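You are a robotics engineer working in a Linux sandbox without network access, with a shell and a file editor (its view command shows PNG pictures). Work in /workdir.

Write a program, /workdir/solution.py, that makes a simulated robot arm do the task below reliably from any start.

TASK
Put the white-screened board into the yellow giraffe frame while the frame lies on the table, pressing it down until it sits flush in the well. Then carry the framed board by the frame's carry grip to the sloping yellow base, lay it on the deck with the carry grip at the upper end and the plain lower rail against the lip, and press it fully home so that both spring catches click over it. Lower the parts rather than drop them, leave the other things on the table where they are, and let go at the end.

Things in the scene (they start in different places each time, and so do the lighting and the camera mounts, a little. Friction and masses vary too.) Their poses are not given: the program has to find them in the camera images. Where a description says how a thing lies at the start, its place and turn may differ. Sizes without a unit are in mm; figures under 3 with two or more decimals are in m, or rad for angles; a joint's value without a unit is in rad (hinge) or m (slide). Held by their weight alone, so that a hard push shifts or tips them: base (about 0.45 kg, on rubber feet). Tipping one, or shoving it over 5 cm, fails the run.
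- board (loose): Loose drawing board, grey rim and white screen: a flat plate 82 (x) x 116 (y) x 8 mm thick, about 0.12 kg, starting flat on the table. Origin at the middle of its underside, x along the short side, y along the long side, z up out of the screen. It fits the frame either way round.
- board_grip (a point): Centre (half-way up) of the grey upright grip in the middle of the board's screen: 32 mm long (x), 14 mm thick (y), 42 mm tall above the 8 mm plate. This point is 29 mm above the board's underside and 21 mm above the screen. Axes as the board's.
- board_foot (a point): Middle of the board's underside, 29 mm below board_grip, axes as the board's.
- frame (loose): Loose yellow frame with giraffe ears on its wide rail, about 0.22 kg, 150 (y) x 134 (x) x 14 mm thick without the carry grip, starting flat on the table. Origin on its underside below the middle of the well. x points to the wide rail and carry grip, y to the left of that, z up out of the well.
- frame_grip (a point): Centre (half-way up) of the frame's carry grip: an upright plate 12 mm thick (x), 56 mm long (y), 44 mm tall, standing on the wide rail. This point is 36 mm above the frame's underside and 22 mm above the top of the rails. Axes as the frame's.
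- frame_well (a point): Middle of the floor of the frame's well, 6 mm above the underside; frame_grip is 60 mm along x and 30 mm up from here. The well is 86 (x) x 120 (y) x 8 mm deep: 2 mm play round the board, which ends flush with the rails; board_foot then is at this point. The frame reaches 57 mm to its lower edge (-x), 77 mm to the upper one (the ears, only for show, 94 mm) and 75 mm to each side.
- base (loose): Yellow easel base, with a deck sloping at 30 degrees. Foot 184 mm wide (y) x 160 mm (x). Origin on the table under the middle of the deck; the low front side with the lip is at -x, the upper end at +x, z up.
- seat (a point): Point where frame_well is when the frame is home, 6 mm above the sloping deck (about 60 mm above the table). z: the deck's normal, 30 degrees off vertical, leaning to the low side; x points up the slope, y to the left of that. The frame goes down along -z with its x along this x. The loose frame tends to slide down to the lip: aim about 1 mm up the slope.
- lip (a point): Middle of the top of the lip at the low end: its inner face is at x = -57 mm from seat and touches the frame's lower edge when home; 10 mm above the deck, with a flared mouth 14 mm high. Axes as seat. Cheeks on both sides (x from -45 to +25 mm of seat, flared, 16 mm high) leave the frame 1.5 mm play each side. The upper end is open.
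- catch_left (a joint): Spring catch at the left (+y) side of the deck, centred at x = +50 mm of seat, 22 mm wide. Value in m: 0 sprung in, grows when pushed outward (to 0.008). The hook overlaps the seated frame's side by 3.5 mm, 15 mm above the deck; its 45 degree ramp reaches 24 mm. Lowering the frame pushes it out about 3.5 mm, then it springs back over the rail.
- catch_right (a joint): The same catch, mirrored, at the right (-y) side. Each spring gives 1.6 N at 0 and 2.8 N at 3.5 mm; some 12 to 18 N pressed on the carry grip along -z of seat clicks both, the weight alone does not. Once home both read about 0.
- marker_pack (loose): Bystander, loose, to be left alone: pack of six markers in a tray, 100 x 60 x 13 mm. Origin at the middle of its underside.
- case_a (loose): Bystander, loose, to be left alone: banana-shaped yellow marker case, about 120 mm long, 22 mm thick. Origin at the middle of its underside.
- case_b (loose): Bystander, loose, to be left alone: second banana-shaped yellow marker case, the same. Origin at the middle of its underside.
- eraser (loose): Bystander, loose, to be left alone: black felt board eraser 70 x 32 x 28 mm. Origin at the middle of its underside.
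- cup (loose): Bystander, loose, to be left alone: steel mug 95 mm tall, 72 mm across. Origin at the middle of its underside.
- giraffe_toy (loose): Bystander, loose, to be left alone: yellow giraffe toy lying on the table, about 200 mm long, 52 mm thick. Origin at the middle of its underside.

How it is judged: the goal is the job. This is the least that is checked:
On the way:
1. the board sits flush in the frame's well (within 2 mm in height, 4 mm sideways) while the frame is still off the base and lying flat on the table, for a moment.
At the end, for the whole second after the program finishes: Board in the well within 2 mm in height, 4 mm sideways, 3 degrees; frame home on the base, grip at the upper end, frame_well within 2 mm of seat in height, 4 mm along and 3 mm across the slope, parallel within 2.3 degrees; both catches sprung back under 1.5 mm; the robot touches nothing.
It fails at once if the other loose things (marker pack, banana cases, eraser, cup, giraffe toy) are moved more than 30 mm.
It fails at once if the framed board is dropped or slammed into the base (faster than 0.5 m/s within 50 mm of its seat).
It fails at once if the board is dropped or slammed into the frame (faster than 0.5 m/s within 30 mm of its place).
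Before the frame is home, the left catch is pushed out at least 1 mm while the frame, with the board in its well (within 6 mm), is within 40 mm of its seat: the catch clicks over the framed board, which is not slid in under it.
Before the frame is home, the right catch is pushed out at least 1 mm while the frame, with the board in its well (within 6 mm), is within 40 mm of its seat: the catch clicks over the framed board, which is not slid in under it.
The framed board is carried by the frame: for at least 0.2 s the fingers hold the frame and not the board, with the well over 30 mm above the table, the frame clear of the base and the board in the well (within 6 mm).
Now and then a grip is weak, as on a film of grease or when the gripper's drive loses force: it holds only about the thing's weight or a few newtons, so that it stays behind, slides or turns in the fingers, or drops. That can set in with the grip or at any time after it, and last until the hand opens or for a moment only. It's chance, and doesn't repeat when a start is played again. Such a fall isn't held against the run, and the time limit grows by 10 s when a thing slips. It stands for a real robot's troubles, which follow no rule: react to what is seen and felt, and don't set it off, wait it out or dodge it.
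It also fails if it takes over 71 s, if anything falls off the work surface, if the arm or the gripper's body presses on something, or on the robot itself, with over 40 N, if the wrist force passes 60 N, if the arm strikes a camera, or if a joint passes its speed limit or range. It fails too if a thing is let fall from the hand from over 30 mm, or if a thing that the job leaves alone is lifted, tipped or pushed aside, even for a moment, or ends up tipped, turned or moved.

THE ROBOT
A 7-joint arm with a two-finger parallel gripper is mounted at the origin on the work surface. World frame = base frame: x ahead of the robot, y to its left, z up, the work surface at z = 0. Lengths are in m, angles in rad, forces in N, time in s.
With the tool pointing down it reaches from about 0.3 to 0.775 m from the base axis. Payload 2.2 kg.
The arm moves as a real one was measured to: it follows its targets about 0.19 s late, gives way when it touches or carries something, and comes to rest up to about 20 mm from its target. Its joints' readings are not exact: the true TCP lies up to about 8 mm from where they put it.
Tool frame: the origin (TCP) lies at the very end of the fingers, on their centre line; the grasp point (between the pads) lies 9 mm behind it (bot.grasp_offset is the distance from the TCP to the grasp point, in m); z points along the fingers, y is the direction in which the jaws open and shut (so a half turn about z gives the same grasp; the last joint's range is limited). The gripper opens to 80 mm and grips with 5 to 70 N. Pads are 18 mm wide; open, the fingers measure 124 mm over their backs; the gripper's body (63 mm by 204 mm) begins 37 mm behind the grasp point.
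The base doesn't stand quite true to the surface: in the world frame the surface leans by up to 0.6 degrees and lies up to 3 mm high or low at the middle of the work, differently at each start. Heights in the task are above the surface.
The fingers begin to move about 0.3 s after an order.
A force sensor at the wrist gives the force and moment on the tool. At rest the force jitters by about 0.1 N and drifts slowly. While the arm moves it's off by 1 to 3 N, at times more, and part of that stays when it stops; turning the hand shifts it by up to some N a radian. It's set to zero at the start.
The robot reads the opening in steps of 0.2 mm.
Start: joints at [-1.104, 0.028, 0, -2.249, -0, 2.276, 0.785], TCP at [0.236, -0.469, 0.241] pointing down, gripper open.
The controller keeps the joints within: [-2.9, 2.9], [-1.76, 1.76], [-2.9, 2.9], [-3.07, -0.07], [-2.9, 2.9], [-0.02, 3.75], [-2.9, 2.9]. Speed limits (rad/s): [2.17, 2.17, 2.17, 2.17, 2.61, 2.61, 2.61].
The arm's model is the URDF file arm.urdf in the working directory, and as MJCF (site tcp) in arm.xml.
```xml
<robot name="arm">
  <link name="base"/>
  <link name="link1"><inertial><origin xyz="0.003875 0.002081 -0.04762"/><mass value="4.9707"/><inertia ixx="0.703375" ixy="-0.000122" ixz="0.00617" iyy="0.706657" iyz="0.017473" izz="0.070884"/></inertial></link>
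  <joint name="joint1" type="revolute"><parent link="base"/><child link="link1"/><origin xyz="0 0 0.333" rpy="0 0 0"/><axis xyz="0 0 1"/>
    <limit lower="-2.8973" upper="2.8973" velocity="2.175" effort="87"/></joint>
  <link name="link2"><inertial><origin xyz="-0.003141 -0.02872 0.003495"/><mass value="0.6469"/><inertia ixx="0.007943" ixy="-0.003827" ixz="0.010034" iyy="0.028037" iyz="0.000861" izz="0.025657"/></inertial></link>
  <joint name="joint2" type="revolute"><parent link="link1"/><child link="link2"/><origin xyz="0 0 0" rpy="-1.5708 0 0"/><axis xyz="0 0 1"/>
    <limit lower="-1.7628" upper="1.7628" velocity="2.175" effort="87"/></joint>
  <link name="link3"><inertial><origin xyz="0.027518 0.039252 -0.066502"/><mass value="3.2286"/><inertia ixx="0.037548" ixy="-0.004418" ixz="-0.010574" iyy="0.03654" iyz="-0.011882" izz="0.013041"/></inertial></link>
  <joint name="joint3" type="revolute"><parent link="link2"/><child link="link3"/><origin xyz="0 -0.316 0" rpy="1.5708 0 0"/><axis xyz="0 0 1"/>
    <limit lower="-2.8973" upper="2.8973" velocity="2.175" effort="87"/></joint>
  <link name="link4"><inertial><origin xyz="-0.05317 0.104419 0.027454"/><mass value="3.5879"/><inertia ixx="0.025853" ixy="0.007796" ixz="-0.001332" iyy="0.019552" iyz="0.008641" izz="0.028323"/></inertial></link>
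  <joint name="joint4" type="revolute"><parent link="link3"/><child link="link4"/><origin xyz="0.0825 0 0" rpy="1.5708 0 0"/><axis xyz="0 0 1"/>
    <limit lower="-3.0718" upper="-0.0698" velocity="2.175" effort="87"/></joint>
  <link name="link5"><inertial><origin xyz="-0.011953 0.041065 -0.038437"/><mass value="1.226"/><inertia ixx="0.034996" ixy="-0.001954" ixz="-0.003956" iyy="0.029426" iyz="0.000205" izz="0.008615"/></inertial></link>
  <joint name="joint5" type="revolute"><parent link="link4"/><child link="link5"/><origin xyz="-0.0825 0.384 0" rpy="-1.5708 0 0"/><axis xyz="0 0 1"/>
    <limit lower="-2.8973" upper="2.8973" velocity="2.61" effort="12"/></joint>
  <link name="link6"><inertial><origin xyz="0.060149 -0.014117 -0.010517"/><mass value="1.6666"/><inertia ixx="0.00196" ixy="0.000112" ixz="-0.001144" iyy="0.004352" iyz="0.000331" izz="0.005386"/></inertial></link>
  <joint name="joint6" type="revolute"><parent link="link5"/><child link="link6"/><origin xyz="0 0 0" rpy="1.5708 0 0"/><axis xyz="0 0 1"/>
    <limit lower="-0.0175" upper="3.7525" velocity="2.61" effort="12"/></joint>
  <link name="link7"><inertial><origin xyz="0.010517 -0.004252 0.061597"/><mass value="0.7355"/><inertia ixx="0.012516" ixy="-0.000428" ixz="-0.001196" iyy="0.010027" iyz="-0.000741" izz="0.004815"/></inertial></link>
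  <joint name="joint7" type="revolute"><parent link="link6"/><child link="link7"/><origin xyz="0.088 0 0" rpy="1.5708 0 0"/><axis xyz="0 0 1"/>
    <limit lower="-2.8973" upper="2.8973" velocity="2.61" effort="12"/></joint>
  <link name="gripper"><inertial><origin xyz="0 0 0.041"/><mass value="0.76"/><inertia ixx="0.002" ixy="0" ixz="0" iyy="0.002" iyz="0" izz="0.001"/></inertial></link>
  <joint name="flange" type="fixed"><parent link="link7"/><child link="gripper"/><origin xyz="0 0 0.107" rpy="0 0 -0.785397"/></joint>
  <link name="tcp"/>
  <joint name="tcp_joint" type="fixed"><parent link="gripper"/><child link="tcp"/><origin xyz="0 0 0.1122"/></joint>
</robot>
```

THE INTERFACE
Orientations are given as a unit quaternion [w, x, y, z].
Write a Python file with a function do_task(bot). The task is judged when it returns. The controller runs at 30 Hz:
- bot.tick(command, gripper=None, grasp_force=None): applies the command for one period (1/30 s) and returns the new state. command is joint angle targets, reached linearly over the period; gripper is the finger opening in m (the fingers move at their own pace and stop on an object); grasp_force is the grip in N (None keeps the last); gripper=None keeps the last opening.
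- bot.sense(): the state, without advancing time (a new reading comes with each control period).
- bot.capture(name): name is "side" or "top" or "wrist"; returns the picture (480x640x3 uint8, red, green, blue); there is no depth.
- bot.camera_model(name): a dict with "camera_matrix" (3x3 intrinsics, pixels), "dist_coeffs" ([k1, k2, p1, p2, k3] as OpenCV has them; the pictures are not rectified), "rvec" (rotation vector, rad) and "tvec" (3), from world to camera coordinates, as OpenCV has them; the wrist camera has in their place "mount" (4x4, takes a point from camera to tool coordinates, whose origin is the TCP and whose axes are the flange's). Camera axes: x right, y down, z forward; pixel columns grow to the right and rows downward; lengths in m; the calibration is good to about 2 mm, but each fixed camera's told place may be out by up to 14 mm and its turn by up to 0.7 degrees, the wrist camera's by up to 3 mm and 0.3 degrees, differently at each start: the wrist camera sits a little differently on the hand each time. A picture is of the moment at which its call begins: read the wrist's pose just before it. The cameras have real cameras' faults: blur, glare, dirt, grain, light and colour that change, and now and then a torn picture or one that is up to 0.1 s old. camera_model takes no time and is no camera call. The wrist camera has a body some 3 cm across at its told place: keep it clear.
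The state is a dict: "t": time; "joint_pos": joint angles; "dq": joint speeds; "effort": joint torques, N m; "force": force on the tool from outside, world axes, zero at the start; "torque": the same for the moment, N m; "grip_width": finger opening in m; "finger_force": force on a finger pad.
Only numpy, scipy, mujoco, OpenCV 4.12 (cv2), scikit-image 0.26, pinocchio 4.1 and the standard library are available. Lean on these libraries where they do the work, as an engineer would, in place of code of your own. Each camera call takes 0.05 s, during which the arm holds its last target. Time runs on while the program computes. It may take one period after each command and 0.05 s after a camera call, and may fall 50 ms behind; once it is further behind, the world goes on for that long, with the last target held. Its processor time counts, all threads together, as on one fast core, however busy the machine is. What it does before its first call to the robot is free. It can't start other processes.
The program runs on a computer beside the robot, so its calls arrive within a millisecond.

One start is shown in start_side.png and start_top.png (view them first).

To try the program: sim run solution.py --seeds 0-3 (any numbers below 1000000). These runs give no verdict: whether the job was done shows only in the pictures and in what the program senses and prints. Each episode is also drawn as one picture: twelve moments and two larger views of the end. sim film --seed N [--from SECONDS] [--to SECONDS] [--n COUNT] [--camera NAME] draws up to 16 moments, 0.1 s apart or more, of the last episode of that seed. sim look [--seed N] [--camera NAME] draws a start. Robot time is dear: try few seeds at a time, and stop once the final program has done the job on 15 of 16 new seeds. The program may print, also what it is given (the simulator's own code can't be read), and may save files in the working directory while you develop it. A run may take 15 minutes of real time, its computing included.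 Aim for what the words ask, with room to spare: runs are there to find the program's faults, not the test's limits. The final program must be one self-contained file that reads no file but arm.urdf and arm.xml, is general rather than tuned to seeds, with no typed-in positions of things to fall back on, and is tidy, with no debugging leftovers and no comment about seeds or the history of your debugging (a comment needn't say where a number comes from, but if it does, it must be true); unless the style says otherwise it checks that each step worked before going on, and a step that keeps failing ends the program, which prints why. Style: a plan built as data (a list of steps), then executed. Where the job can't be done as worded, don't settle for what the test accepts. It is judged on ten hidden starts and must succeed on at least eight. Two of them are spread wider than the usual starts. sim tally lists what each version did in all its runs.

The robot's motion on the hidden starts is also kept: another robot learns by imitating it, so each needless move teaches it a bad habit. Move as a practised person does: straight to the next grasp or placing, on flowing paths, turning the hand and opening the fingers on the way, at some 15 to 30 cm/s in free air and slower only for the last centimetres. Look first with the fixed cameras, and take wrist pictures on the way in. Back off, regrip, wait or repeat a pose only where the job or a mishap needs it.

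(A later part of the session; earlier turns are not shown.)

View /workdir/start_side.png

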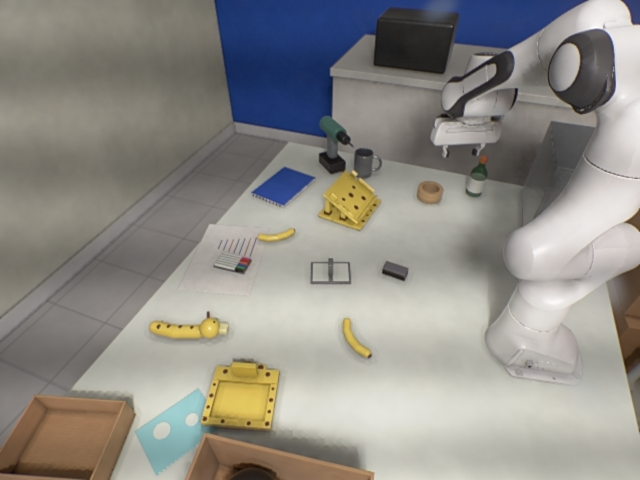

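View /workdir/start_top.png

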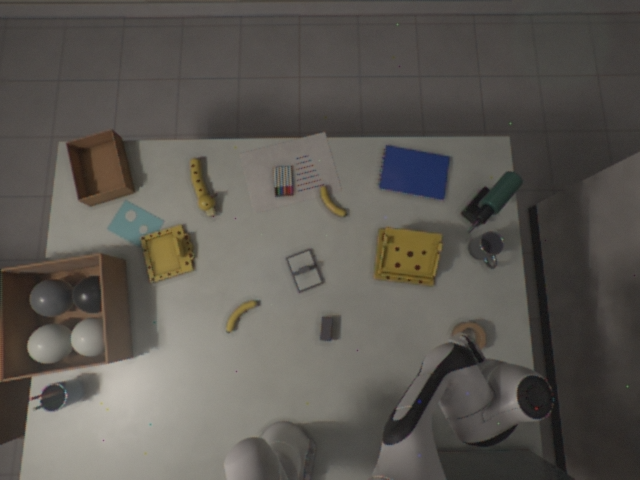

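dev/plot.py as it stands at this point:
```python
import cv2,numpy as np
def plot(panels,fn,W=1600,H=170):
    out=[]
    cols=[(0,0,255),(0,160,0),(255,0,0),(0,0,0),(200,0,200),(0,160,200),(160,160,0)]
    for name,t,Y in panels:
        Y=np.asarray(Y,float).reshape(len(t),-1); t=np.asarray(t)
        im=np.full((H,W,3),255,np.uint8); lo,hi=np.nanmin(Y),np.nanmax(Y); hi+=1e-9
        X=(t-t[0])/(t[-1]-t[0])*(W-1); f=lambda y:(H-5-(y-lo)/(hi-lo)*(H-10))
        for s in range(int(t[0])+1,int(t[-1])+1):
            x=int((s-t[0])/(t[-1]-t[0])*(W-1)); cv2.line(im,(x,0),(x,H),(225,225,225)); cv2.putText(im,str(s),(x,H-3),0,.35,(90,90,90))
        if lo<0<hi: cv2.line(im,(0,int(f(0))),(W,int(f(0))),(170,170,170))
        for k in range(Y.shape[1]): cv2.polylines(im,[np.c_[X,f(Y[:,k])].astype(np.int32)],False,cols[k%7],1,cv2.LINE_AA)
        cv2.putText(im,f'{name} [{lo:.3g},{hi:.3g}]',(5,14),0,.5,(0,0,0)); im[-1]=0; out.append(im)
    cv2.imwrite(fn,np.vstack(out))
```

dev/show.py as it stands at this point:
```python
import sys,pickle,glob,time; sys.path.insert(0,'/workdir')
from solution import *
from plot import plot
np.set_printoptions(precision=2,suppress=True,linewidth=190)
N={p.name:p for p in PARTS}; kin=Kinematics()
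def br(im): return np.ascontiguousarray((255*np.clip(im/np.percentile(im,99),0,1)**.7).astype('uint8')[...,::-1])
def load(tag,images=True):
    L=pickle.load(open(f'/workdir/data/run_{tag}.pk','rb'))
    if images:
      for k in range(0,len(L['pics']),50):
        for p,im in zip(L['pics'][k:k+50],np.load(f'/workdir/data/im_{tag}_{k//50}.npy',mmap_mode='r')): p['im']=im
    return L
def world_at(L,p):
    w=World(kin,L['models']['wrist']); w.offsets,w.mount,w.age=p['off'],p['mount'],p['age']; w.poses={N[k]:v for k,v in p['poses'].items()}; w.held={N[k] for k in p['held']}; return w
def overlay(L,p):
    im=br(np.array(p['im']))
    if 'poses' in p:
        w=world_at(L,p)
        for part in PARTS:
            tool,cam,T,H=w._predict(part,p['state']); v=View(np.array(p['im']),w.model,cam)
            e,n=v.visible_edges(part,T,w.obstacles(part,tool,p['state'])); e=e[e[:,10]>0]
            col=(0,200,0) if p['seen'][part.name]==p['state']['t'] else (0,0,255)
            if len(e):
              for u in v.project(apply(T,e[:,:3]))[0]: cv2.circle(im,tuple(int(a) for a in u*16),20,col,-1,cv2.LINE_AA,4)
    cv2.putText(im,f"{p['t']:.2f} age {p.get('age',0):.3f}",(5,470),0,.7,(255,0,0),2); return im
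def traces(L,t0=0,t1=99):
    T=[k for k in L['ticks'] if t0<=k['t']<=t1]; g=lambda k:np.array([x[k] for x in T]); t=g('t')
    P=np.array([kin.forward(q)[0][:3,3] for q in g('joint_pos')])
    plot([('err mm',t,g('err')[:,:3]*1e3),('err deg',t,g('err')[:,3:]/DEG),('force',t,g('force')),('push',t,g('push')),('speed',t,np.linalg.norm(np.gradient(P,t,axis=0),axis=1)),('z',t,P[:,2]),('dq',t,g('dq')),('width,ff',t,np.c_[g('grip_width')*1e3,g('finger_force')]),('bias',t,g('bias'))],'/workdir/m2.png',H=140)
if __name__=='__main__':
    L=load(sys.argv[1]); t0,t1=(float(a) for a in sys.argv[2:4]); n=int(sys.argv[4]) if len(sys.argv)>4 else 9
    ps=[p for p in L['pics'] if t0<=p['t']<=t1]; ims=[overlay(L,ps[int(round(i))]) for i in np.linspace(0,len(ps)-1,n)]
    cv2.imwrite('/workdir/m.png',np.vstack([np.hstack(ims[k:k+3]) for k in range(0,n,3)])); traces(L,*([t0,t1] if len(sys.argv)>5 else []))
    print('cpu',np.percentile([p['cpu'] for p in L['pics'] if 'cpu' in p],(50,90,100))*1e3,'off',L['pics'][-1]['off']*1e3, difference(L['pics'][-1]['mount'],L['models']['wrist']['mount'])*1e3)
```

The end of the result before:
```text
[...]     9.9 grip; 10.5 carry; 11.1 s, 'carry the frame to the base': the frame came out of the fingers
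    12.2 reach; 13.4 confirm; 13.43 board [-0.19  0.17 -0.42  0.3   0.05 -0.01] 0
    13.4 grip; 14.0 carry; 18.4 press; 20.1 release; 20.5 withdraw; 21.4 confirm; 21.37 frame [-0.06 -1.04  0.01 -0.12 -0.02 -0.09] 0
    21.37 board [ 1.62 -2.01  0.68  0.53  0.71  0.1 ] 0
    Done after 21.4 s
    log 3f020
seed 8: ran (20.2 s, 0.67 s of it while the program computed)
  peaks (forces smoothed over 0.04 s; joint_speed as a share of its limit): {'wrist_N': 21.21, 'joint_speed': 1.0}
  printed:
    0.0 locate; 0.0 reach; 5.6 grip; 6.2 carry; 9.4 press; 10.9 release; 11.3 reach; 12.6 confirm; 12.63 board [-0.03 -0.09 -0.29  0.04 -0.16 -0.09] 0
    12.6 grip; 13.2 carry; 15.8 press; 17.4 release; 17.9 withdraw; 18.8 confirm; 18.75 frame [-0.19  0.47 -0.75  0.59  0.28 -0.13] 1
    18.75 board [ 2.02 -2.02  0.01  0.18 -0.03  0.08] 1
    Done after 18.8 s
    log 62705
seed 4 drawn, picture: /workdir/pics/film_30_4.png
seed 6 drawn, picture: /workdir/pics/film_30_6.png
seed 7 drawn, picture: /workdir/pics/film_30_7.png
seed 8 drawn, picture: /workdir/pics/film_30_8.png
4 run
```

```bash
cd /workdir; python dev/show.py 3f020 9.5 21.5 6 z; cp m2.png m4.png; python dev/show.py 62705 13 19 9
```

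View /workdir/m2.png

View /workdir/m4.png

View /workdir/m.png

```text
Traceback (most recent call last):
  File "/workdir/dev/show.py", line 31, in <module>
    L=load(sys.argv[1]); t0,t1=(float(a) for a in sys.argv[2:4]); n=int(sys.argv[4]) if len(sys.argv)>4 else 9
  File "/workdir/dev/show.py", line 8, in load
    L=pickle.load(open(f'/workdir/data/run_{tag}.pk','rb'))
ModuleNotFoundError: No module named 'program'
Traceback (most recent call last):
  File "/workdir/dev/show.py", line 31, in <module>
    L=load(sys.argv[1]); t0,t1=(float(a) for a in sys.argv[2:4]); n=int(sys.argv[4]) if len(sys.argv)>4 else 9
  File "/workdir/dev/show.py", line 8, in load
    L=pickle.load(open(f'/workdir/data/run_{tag}.pk','rb'))
ModuleNotFoundError: No module named 'program'
```

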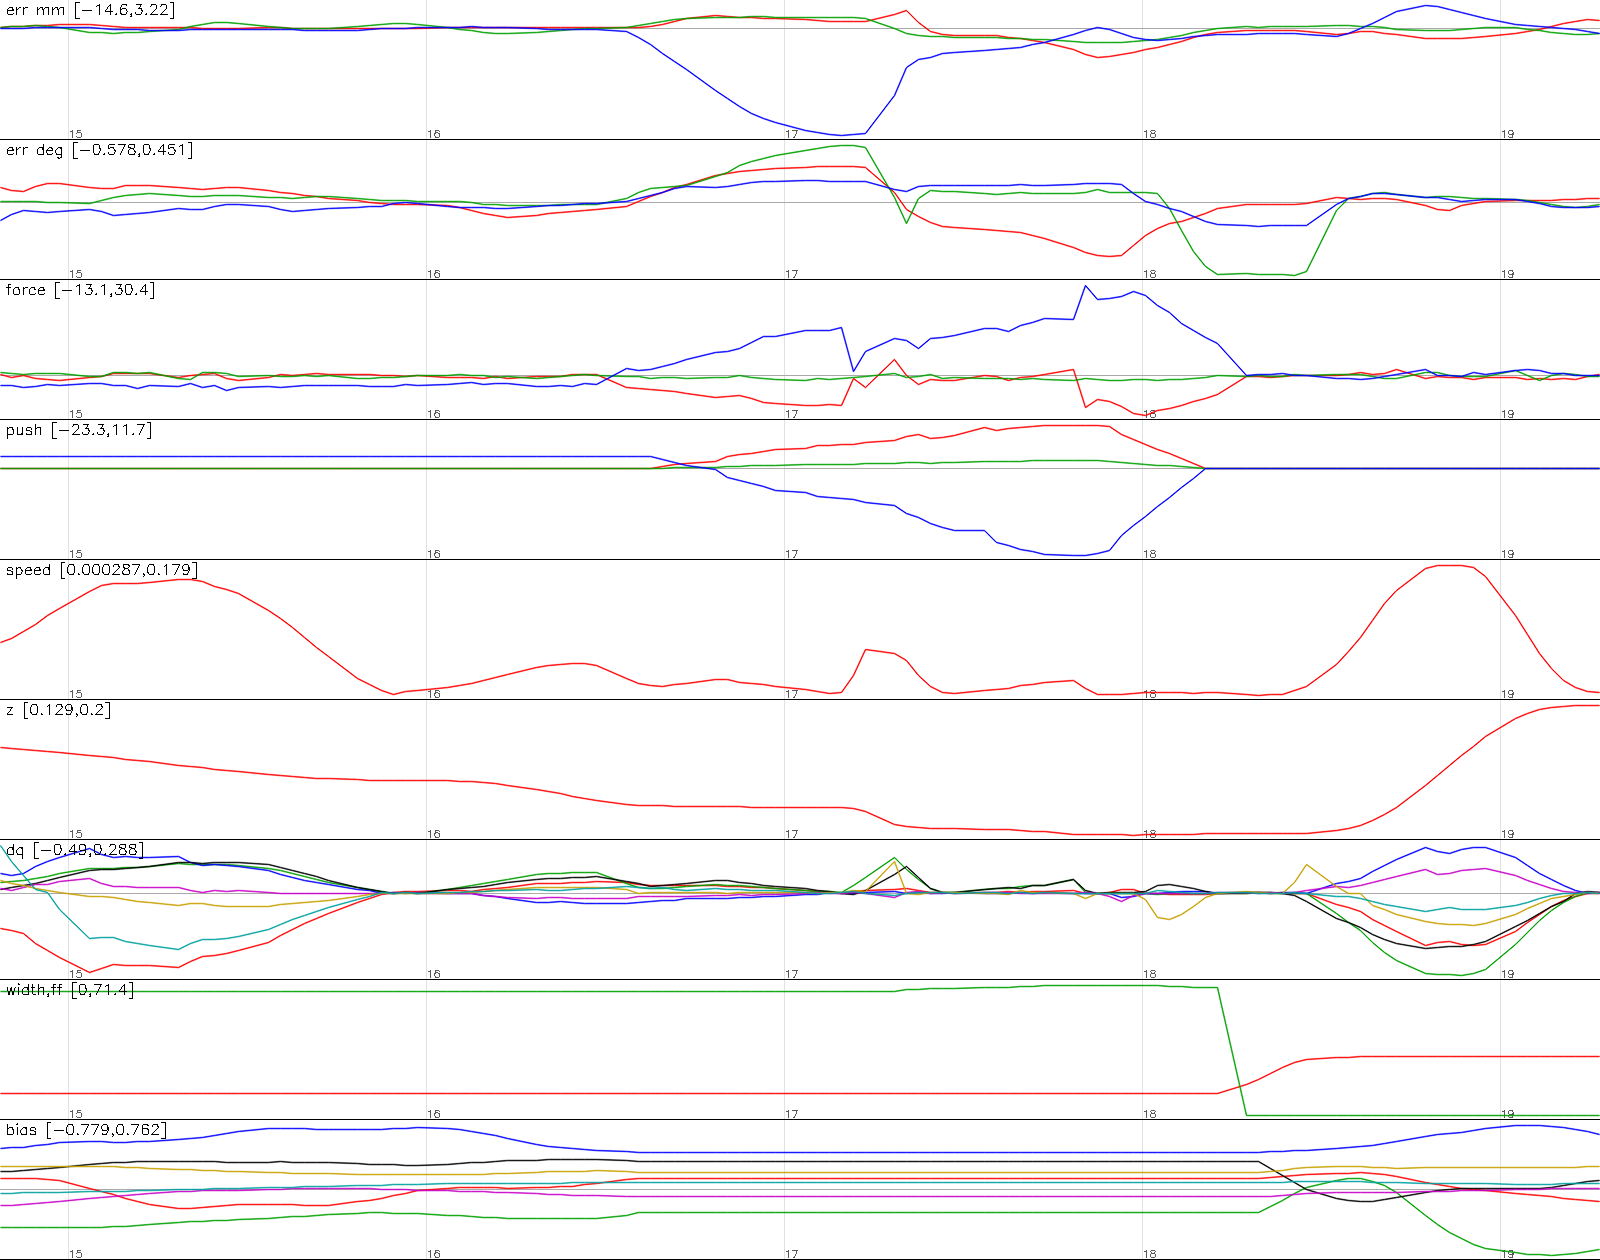

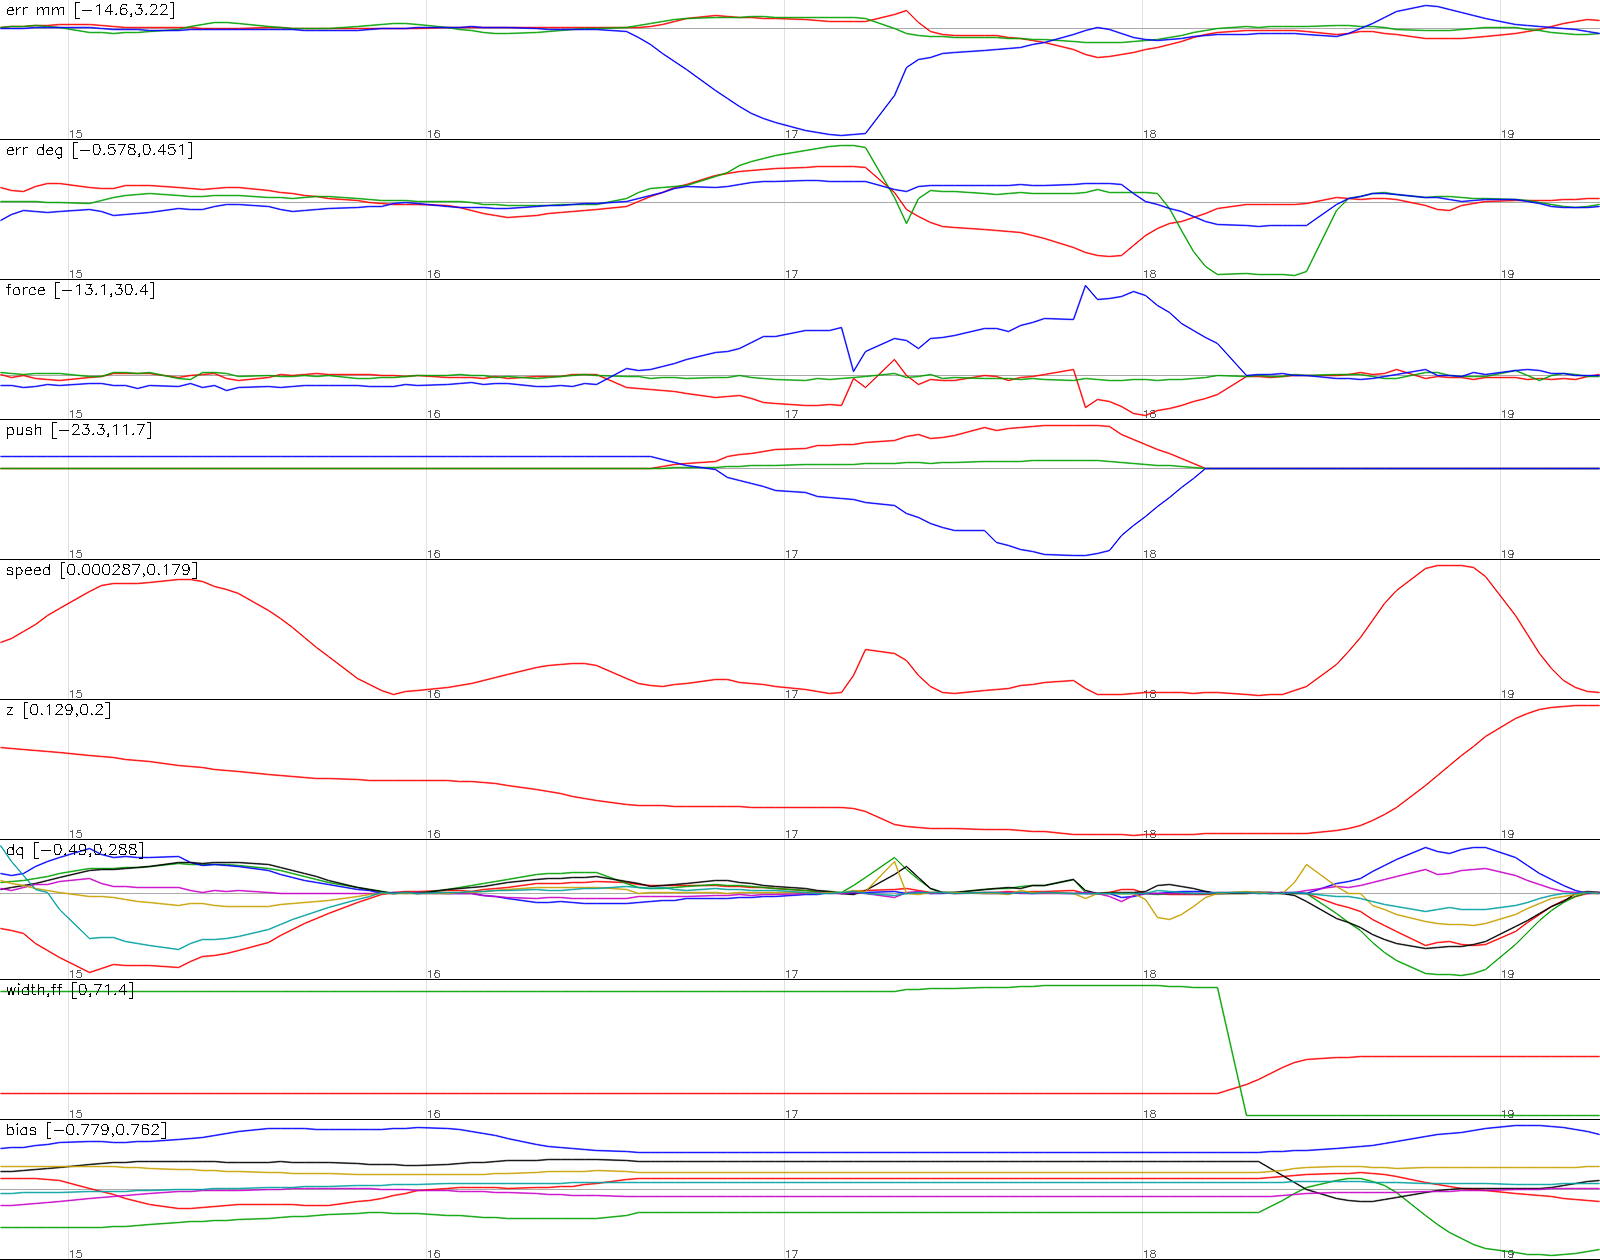

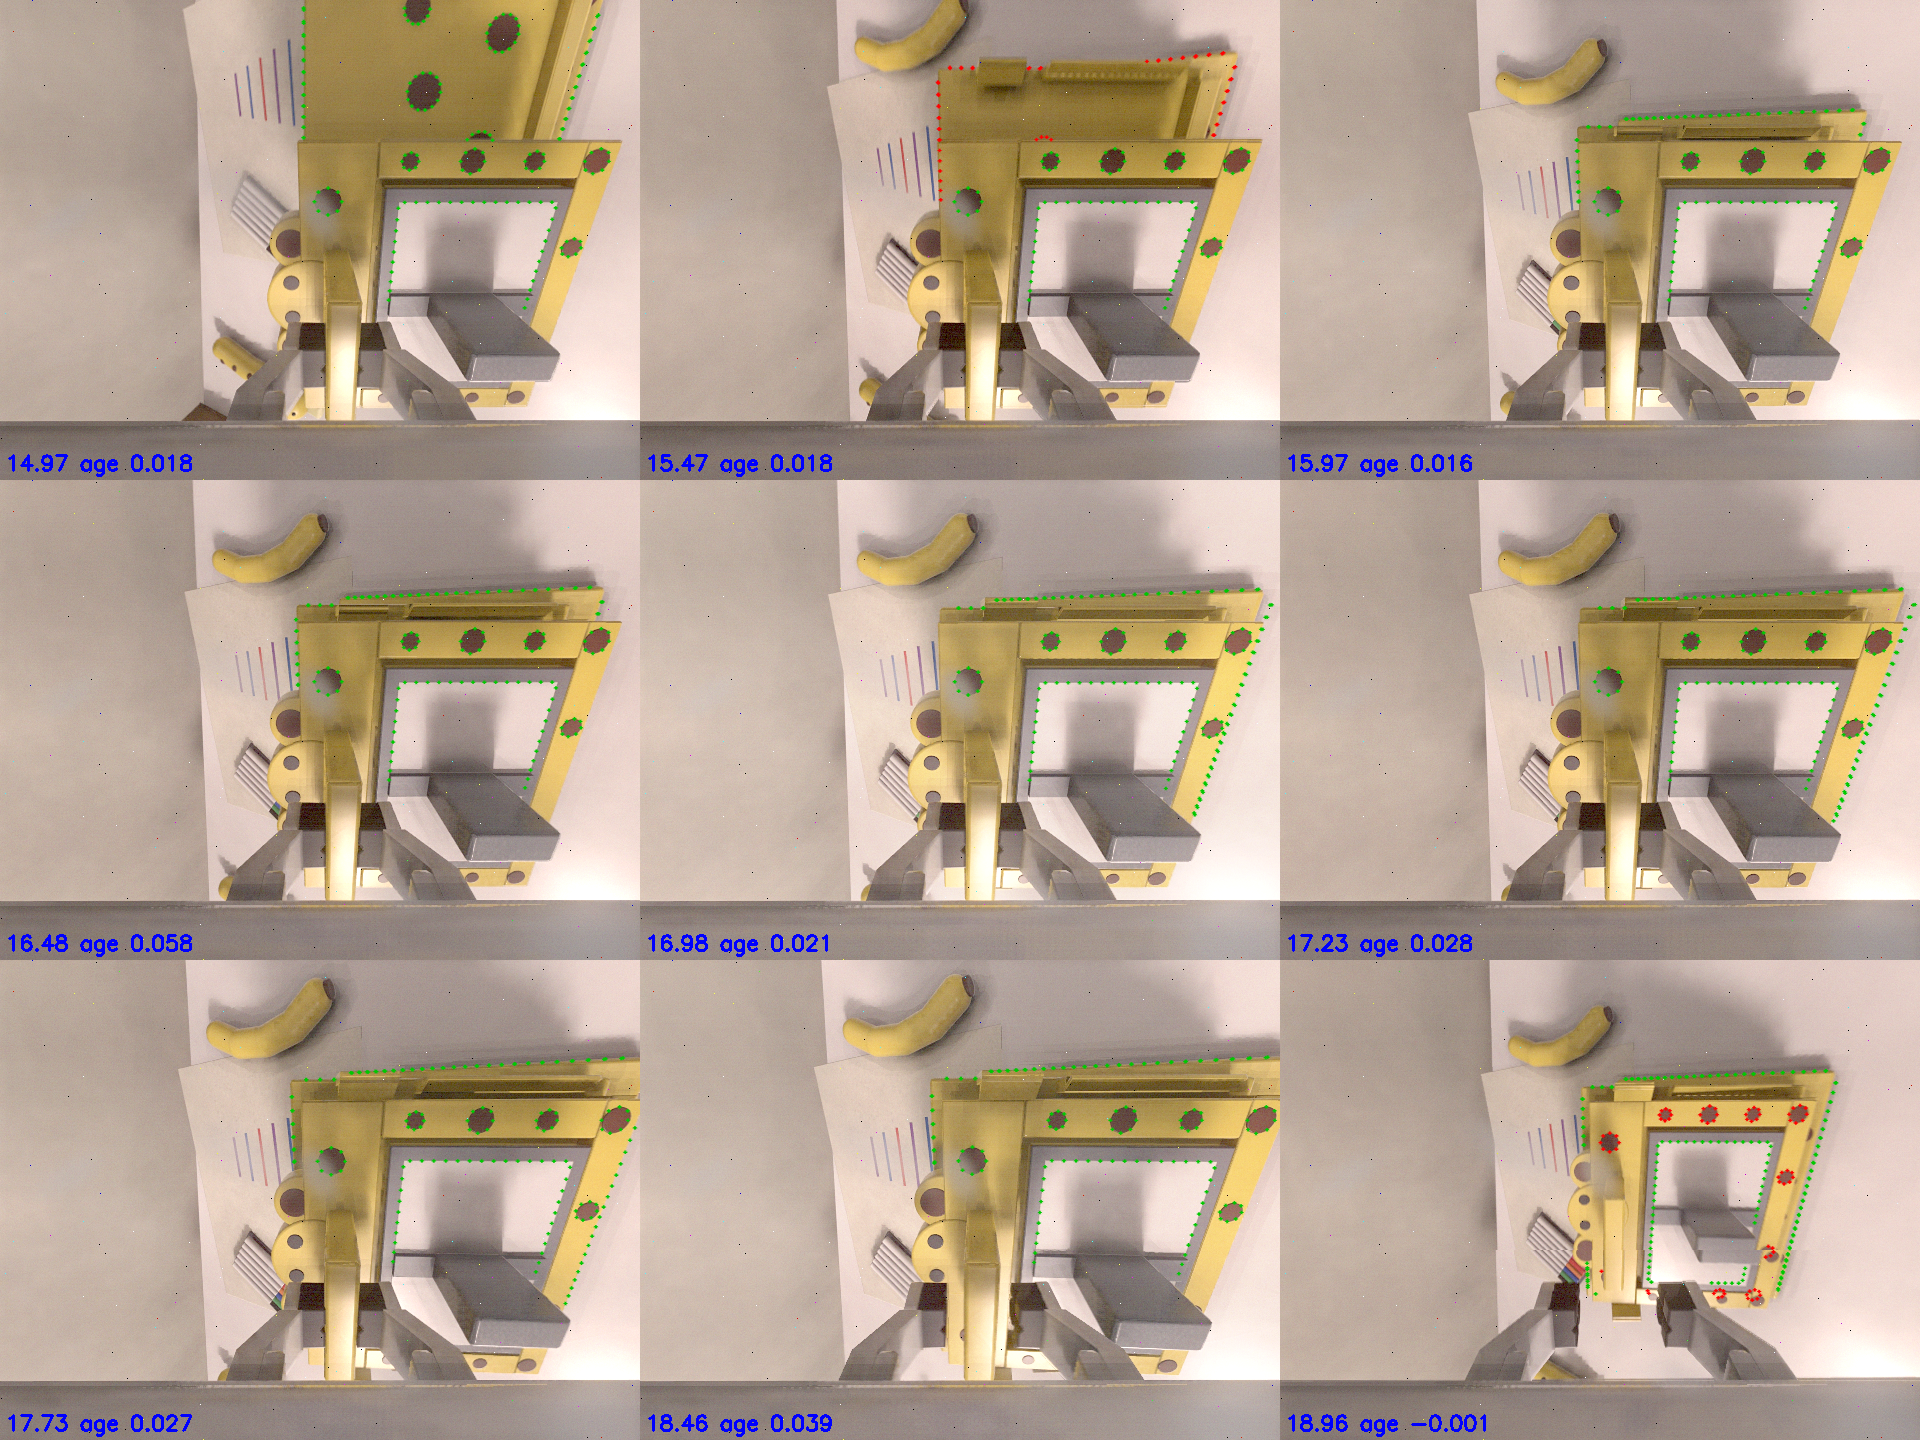

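```bash
cd /workdir; sed -i 's/^from plot import plot/from plot import plot\nsys.modules["program"]=sys.modules["solution"]/' dev/show.py; python dev/show.py 3f020 9.5 21.5 6 z && cp m2.png m4.png && python dev/show.py 62705 13 19 6
```

View /workdir/m2.png

View /workdir/m4.png

```text
cpu [12.64 18.47 28.46] off [  0.43   1.67   0.67  -4.34   7.62 -17.06  -8.65] [-0.14 -0.04 -0.64 -0.7   1.41 -1.08]
cpu [14.52 27.95 35.82] off [ -7.     6.16   3.64  -0.16   6.78 -15.51 -11.68] [ 0.01  0.99 -0.27  2.72 -0.96 -2.36]
```

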